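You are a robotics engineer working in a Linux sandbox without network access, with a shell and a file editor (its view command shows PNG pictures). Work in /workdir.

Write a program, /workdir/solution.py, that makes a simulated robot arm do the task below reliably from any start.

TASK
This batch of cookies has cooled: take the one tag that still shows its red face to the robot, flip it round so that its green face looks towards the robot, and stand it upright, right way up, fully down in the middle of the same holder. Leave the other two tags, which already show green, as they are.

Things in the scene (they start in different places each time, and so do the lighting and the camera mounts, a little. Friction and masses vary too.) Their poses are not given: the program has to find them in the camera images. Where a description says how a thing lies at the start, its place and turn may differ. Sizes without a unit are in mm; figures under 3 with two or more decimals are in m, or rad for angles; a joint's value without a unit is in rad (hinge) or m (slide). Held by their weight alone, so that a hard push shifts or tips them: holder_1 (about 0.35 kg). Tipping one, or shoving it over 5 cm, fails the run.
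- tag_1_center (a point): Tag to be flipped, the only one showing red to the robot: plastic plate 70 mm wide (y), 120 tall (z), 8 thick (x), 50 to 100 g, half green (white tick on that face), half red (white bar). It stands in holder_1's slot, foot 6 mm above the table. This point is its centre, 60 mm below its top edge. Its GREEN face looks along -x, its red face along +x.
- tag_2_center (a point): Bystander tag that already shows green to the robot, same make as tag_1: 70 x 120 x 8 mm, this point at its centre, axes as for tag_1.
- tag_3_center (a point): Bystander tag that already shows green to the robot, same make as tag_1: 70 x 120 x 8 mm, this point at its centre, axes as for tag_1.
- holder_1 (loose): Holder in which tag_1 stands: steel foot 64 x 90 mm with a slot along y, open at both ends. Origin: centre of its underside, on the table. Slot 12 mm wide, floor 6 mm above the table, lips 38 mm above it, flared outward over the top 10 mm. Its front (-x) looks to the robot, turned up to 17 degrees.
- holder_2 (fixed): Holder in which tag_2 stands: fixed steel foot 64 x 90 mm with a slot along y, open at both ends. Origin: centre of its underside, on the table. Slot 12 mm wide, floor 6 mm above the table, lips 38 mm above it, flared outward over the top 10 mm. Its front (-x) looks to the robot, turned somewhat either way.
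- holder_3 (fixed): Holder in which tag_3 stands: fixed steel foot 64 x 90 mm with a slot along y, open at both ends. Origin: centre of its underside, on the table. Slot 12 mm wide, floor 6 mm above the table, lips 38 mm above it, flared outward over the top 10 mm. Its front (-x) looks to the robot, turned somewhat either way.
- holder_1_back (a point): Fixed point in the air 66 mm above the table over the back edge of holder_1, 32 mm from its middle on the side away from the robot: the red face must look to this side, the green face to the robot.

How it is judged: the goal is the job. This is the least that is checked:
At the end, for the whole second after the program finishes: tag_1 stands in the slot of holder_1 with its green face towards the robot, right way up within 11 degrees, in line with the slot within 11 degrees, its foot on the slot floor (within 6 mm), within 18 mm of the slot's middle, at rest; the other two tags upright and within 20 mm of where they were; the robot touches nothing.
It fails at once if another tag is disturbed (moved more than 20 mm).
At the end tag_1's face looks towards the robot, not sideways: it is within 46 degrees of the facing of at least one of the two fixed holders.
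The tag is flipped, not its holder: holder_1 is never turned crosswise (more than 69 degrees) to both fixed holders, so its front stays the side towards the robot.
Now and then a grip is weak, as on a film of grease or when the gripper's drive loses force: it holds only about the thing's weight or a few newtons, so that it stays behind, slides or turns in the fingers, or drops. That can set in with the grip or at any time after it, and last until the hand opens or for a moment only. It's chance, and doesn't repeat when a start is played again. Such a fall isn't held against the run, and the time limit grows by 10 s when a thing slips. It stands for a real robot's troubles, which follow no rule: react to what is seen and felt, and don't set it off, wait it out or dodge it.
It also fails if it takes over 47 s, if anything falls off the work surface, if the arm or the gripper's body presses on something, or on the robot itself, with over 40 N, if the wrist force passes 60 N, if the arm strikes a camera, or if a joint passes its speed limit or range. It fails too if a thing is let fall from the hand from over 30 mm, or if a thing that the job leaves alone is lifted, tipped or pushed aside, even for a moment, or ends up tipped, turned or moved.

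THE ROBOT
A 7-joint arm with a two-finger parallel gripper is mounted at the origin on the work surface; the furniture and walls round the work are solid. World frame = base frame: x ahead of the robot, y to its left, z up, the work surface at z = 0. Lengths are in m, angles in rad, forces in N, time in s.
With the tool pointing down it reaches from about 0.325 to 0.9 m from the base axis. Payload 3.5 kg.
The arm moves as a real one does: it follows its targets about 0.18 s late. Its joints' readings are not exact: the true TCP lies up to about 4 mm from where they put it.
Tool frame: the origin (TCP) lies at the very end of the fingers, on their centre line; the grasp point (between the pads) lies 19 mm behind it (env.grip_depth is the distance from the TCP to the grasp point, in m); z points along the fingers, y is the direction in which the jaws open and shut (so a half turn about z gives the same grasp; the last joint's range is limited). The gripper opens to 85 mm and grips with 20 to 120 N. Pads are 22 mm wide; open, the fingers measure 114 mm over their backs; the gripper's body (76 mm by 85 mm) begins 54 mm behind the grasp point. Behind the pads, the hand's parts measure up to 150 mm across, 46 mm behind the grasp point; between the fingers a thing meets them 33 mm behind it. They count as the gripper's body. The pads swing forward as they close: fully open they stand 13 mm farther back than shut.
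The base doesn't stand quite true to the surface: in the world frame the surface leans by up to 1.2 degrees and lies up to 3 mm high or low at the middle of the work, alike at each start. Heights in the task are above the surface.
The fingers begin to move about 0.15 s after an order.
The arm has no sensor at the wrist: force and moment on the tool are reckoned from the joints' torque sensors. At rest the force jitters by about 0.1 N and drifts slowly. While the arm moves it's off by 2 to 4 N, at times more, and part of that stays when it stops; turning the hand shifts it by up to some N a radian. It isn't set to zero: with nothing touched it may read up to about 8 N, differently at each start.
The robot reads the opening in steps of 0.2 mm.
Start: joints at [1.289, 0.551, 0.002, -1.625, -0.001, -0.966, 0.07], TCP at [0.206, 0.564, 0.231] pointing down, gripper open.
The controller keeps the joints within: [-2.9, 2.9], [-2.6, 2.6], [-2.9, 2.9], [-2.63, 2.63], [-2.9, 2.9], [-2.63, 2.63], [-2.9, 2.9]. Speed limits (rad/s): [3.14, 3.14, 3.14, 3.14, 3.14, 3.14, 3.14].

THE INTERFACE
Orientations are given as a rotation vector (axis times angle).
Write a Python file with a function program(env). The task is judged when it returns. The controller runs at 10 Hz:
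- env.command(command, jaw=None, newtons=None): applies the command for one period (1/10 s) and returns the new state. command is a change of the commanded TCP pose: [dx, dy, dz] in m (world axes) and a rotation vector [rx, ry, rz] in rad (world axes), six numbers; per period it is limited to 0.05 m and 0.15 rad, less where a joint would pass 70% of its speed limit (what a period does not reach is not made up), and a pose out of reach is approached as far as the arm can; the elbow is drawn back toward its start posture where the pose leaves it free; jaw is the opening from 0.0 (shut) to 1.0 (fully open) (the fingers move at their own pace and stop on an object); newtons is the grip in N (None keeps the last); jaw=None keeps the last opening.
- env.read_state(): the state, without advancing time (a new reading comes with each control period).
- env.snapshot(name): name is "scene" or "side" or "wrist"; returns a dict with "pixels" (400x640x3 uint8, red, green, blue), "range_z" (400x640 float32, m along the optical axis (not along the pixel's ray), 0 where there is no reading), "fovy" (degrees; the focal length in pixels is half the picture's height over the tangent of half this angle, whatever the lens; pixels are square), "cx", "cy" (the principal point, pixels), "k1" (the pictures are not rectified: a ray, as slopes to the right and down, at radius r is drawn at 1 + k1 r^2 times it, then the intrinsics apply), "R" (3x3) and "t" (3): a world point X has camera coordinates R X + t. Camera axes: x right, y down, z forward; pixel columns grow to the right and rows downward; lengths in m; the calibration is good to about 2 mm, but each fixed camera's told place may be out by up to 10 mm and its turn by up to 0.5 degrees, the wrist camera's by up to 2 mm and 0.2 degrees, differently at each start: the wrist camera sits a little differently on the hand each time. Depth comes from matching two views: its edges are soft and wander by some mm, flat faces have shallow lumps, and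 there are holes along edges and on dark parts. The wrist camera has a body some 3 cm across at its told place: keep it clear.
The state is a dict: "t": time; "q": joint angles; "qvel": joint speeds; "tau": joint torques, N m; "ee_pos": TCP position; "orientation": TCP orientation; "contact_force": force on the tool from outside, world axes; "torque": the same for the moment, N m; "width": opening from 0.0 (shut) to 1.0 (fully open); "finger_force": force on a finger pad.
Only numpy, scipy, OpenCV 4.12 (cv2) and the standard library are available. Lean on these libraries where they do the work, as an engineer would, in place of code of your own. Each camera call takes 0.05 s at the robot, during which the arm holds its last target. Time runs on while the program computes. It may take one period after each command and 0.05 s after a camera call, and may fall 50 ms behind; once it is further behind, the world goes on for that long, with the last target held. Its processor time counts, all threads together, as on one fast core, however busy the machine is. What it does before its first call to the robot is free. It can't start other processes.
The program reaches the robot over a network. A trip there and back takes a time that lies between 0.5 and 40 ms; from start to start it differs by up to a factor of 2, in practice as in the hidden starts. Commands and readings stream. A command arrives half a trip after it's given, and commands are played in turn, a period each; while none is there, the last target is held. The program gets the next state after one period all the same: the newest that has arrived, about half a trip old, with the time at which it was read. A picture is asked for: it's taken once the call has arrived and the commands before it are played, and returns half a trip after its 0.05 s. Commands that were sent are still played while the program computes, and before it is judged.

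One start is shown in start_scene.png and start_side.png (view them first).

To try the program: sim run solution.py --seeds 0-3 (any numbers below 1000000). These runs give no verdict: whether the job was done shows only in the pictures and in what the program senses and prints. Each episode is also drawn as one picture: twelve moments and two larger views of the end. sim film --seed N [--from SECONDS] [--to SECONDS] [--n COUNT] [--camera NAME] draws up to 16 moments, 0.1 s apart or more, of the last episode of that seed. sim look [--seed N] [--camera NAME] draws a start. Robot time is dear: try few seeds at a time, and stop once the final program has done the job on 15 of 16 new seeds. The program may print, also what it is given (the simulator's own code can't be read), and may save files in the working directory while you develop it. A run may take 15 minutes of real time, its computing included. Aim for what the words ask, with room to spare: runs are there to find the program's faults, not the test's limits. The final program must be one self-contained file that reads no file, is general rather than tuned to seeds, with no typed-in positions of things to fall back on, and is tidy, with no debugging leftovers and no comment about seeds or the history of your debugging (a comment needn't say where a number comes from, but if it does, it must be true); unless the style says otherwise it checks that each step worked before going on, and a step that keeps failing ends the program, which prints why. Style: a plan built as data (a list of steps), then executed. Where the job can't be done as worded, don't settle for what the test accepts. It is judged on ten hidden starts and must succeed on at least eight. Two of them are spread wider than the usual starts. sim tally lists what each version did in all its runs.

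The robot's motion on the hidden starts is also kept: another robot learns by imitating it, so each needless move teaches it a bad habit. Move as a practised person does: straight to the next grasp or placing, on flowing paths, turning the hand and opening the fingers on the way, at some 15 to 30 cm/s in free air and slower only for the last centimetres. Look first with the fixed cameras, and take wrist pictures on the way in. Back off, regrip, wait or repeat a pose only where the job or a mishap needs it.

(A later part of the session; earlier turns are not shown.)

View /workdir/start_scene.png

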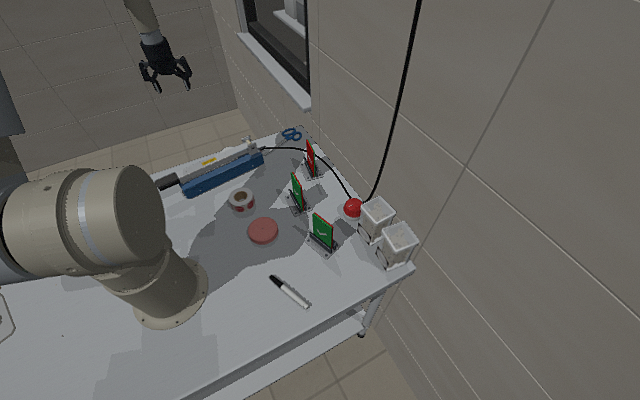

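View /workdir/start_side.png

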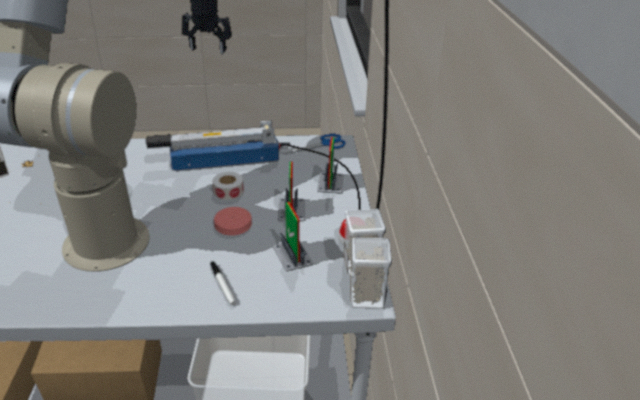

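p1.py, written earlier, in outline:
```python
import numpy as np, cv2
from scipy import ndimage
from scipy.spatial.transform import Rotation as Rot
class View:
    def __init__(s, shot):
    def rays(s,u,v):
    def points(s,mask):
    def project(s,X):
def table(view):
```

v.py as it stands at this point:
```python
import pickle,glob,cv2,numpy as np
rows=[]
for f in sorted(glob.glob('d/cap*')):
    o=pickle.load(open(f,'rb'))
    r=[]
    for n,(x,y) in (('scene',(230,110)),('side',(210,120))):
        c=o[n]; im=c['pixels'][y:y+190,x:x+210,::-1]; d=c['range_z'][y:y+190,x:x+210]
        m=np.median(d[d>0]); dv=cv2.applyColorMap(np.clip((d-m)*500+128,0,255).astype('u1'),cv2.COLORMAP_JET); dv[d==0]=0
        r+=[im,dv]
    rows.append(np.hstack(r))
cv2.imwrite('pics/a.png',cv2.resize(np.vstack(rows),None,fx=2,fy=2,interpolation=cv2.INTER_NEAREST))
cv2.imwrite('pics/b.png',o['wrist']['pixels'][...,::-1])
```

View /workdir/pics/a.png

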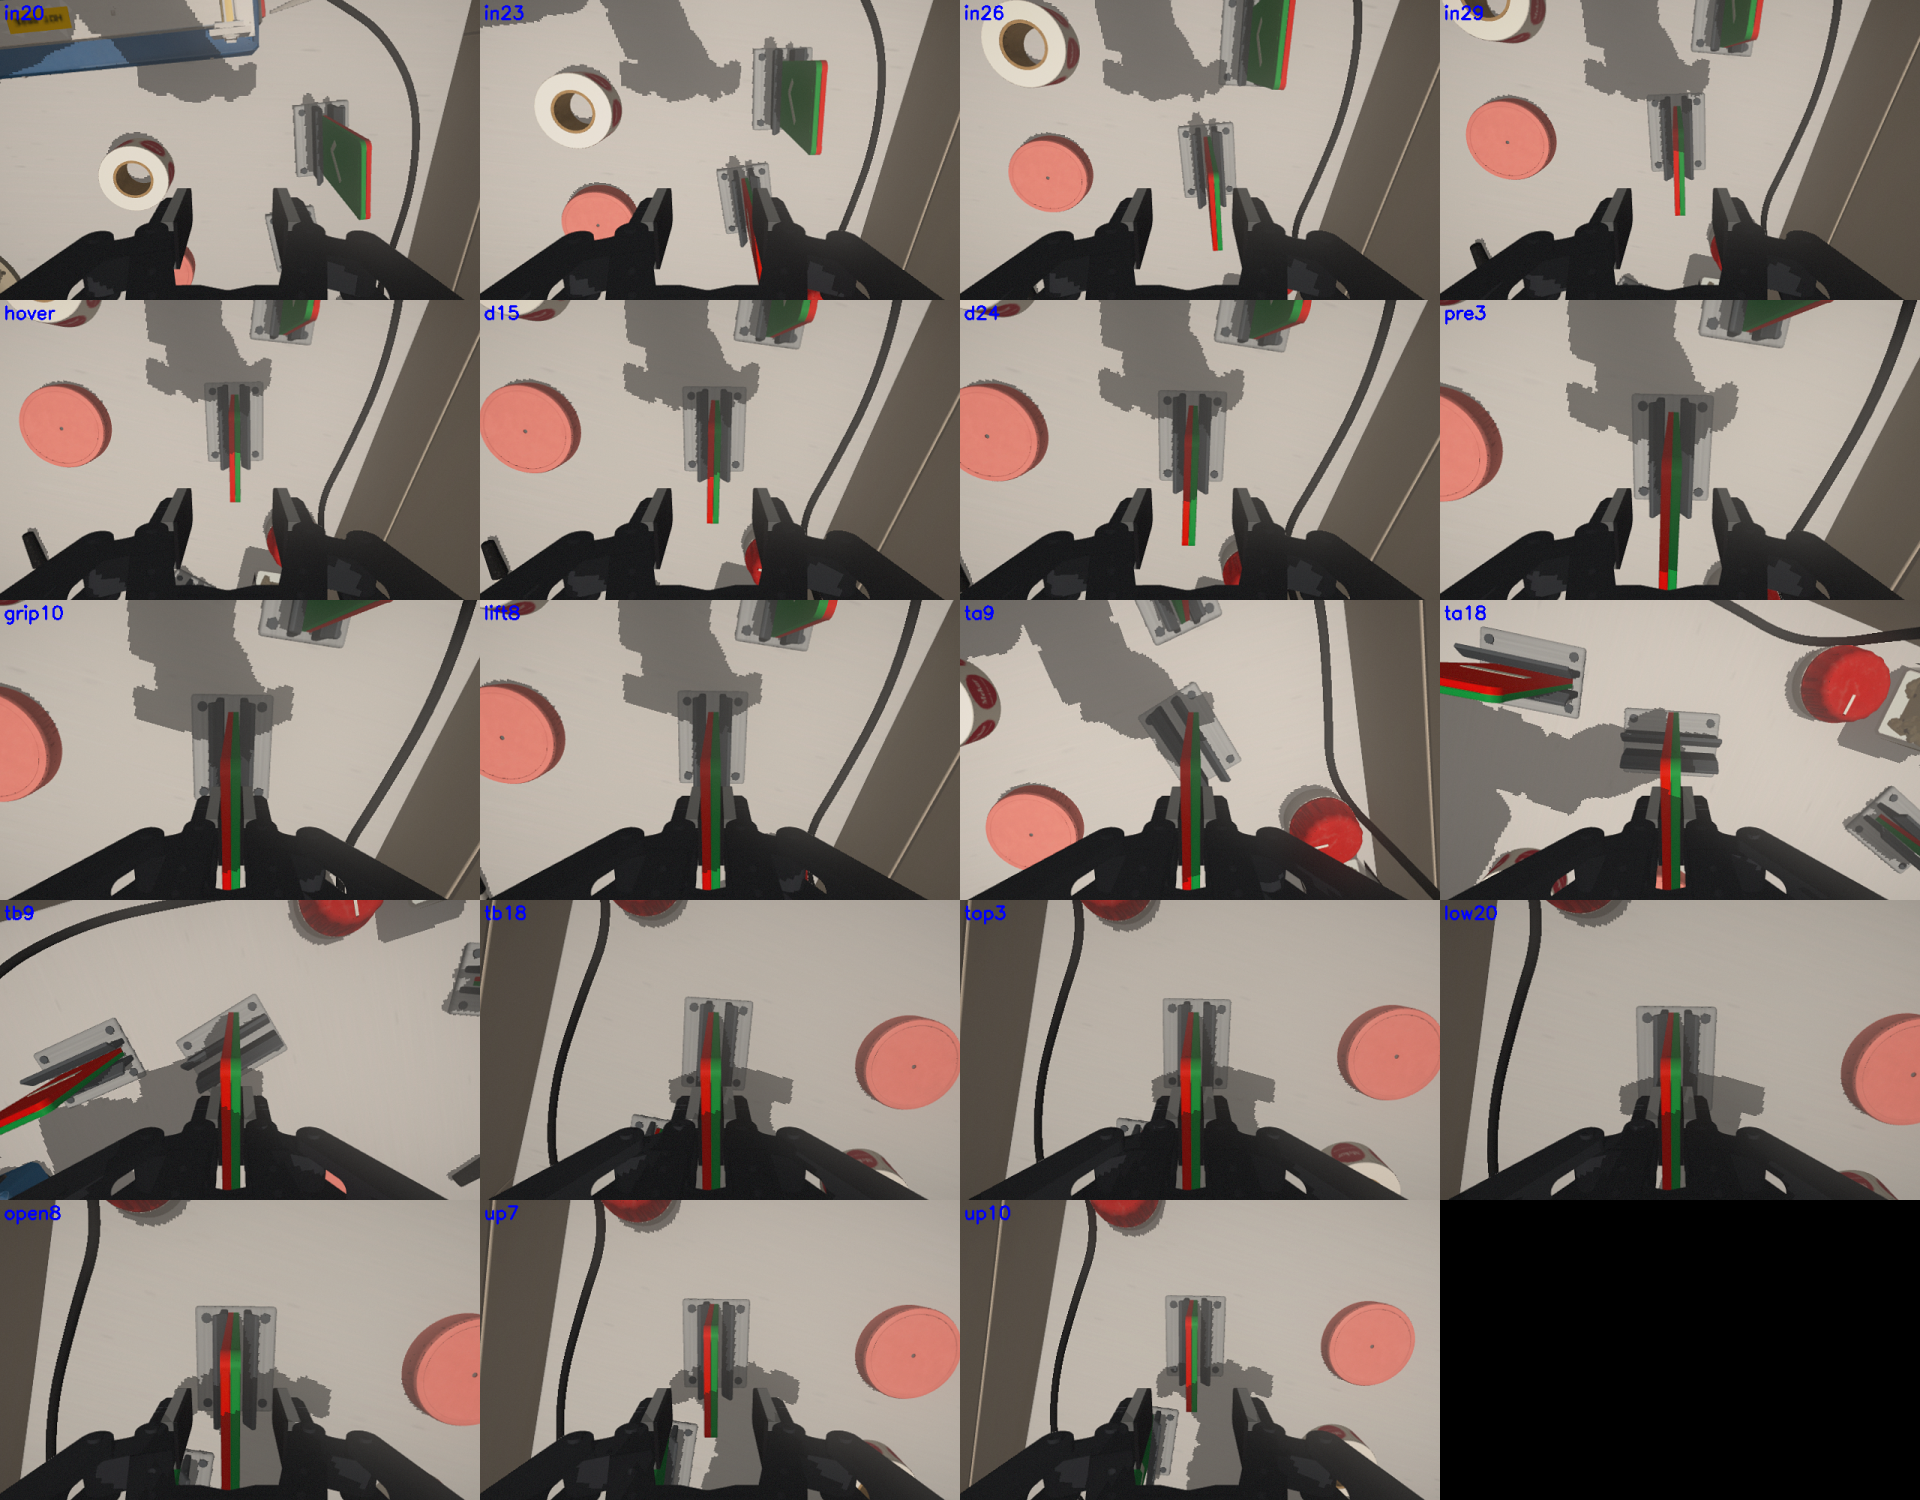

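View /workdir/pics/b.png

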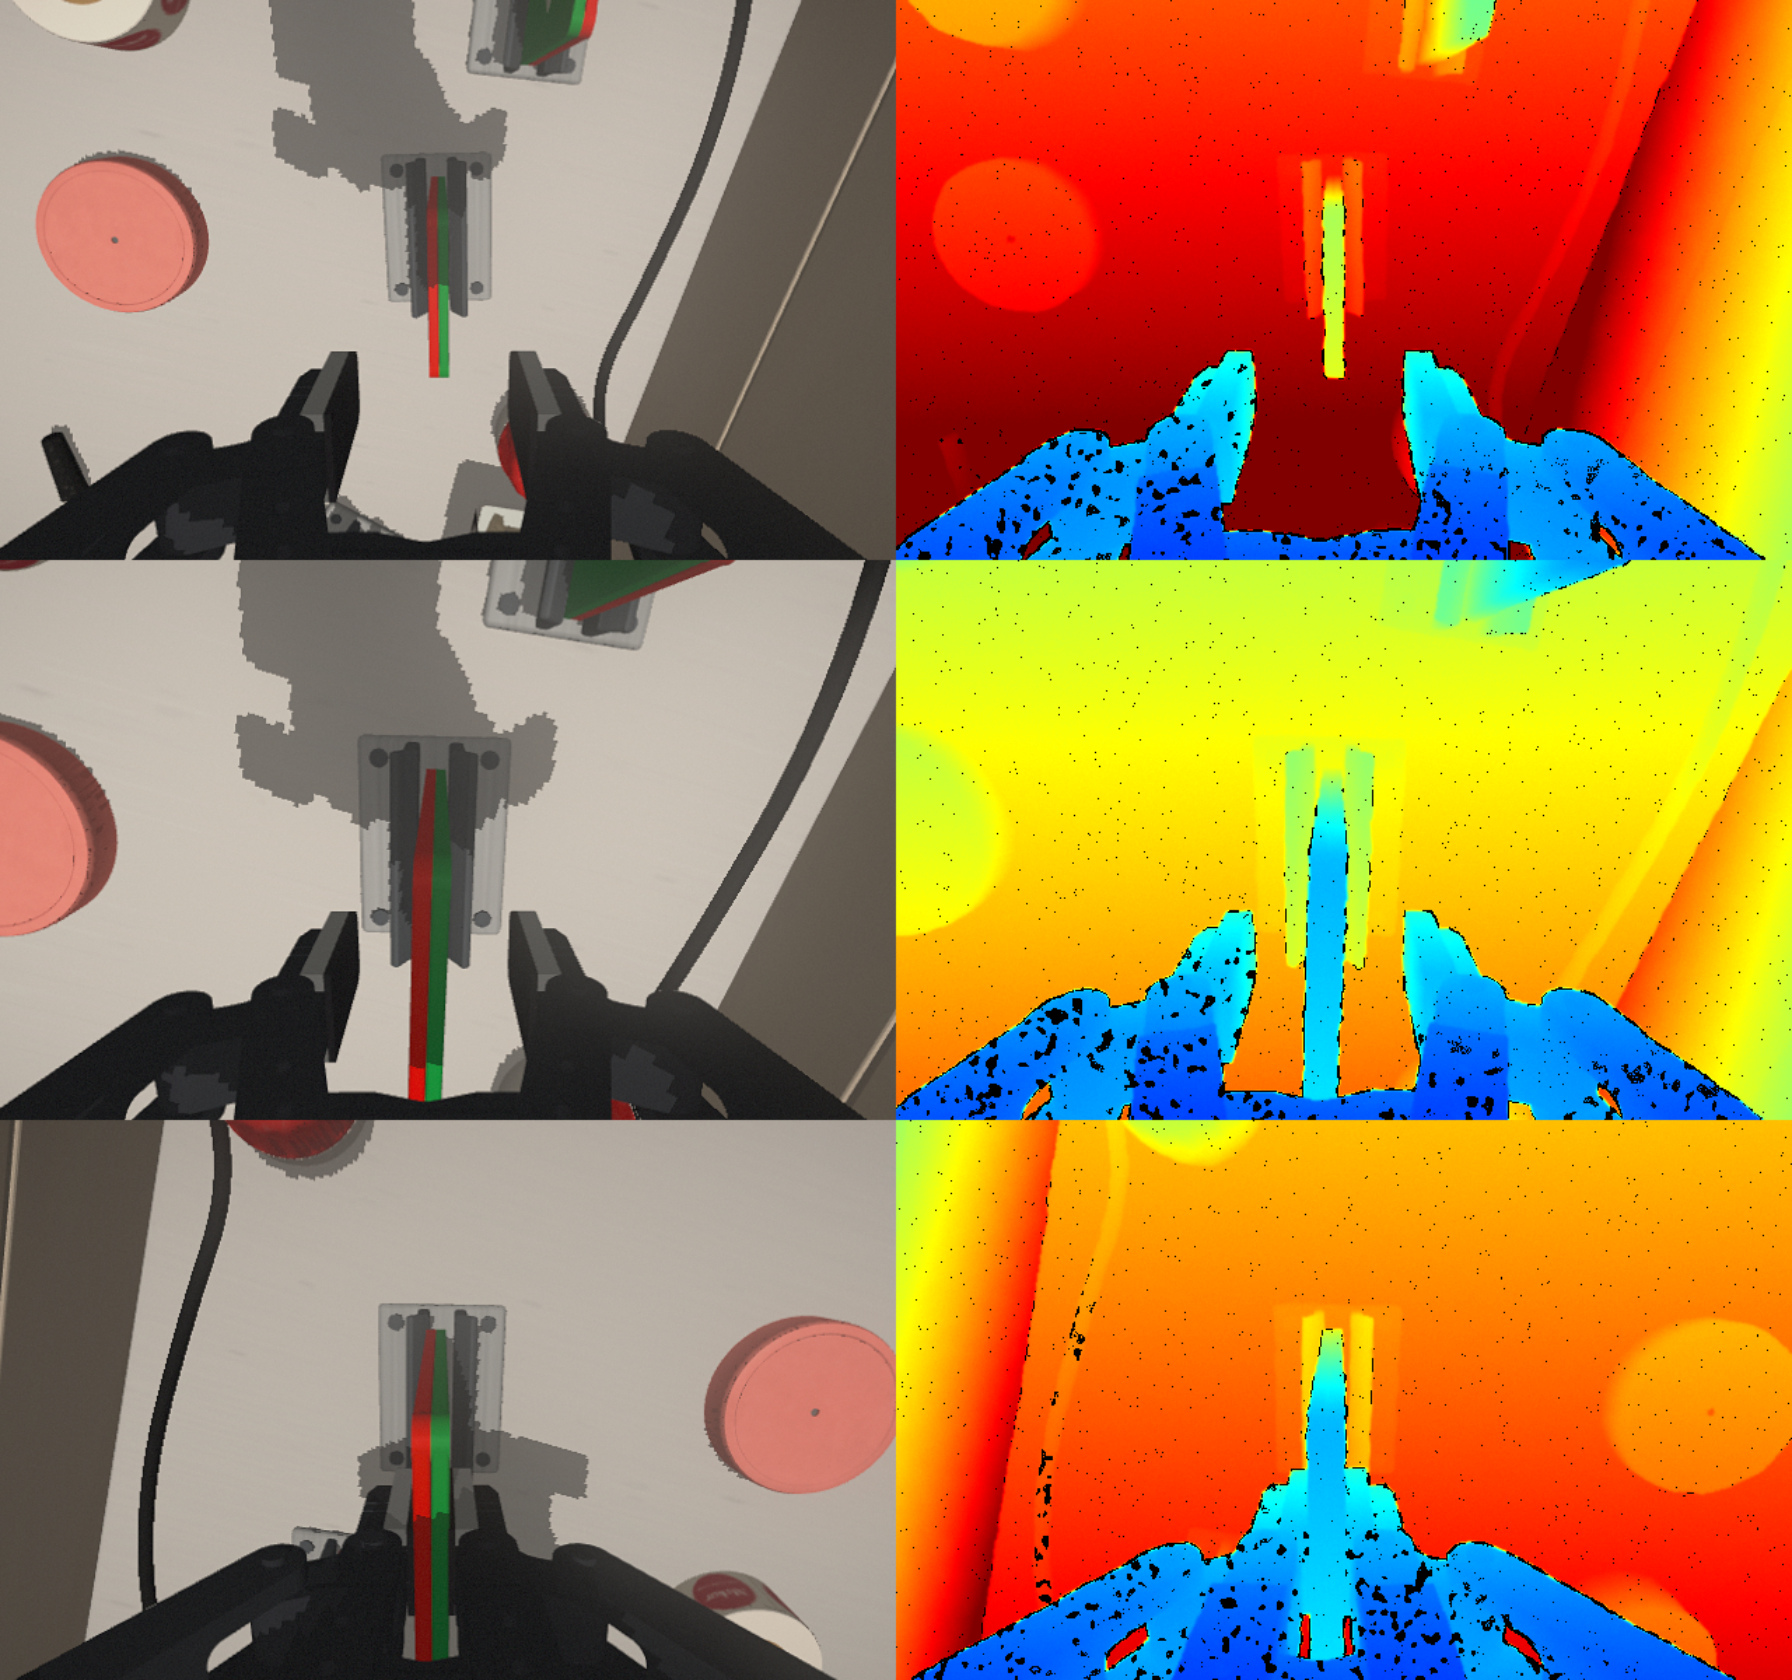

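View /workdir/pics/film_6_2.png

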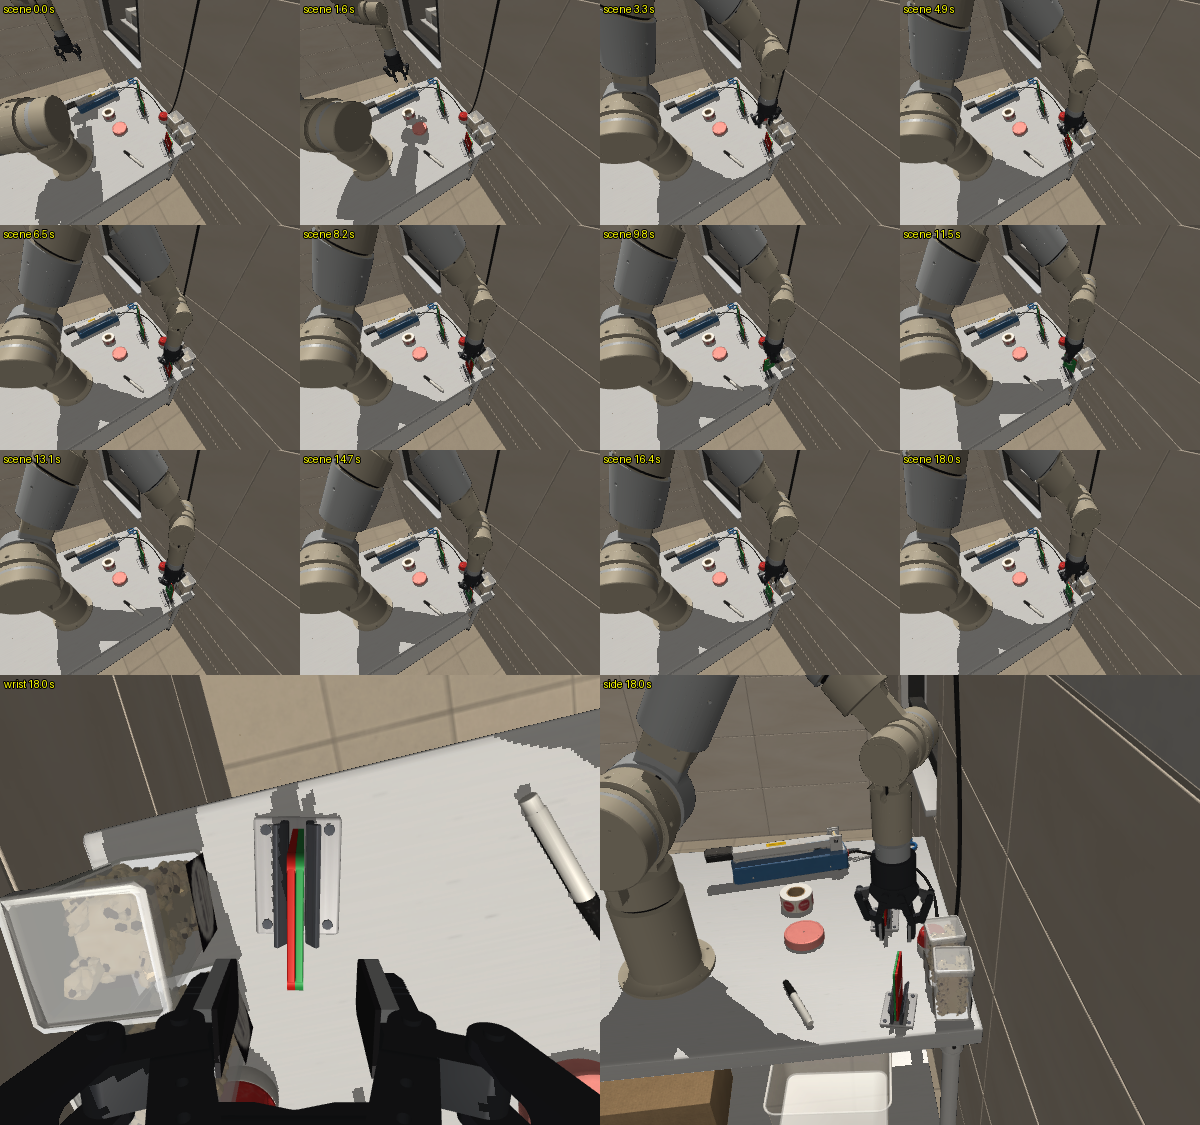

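```bash
cd /workdir; cat > v3.py <<'E'
from p1 import *
import pickle,sys
rows=[]
for fn,c,yaw in (('d/ex4.pkl',[0.47116539,0.10552527],.2958),('d/ex5.pkl',[0.47710956,-0.19216794],-.228)):
  log,S=pickle.load(open(fn,'rb')); r=[]
  for t,cc,s,p in log:
    if t not in('in26','in29','hover','pre3','lift8','ta18','top3','up10'): continue
    v=View(cc); pl=table(v); P,ix=v.points(v.z>0); h=P[:,2]-P[:,:2]@pl[:2]-pl[2]
    L=Rot.from_euler('z',-yaw).apply(P-[*c,0]); k=(abs(L[:,0])<.04)&(abs(L[:,1])<.06)&(h<.18)
    Rt=Rot.from_rotvec(s['orientation']); 
    print(t,pl.round(4),round(pl@[*c,1],4),Rt.inv().apply(v.eye-s['ee_pos']).round(4))
    im=np.full((900,240,3),255,'u1'); col=cc['pixels'][ix][k][:,::-1]; L=L[k];h=h[k]
    for l,hh,cl in zip(L,h,col):
        cv2.circle(im,(int(120+l[0]*3000),int(530-hh*3000)),0,cl.tolist())
        if hh<.045: cv2.circle(im,(int(120+l[0]*3000),int(720-l[1]*3000)),1,cv2.applyColorMap(np.array([[np.clip(hh*6000,0,255)]],'u1'),cv2.COLORMAP_JET)[0,0].tolist(),-1)
    im[:,120]=0; im[720]=0; im[585]=0;im[855]=0; im[530-114]=200; im[530-378]=200; cv2.putText(im,t,(5,25),0,.8,(255,0,0),2);r.append(im)
  rows.append(np.hstack(r))
cv2.imwrite('pics/a.png',np.vstack(rows))
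E
python3 v3.py
```

View /workdir/pics/a.png

```text
in26 [-0.0067  0.0129  0.0009] -0.0009 [ 7.65e-02  1.00e-04 -1.43e-01]
in29 [-0.0067  0.013   0.0009] -0.001 [ 0.0741  0.0008 -0.143 ]
hover [-0.0068  0.0131  0.0008] -0.001 [ 0.0704  0.0016 -0.1424]
pre3 [-0.0073  0.0142  0.0005] -0.0014 [ 0.0705  0.0017 -0.1424]
lift8 [-0.007   0.0134  0.0006] -0.0013 [ 0.0705  0.0016 -0.1401]
ta18 [-0.0081  0.0115  0.0011] -0.0015 [ 0.0705  0.0002 -0.1424]
top3 [-0.0088  0.0111  0.0013] -0.0017 [ 0.0704  0.0015 -0.1422]
up10 [-0.0074  0.0123  0.0009] -0.0012 [ 0.0702  0.0016 -0.139 ]
in26 [-0.005   0.0126 -0.0014] -0.0062 [ 0.0817 -0.0052 -0.1435]
in29 [-0.0046  0.013  -0.0018] -0.0065 [ 0.0761 -0.0017 -0.1433]
hover [-0.0046  0.0132 -0.0019] -0.0066 [ 0.0705  0.0015 -0.1424]
pre3 [-0.004   0.0143 -0.0021] -0.0068 [ 0.0704  0.0016 -0.1424]
lift8 [-0.004   0.0138 -0.0021] -0.0067 [ 0.0705  0.0016 -0.1401]
ta18 [-0.0084  0.0103 -0.0011] -0.0071 [ 0.0705 -0.     -0.1423]
top3 [-0.0117  0.0128  0.0009] -0.0071 [ 0.0704  0.0015 -0.1422]
up10 [-0.0103  0.0127  0.0006] -0.0068 [ 0.0705  0.0017 -0.1389]
```

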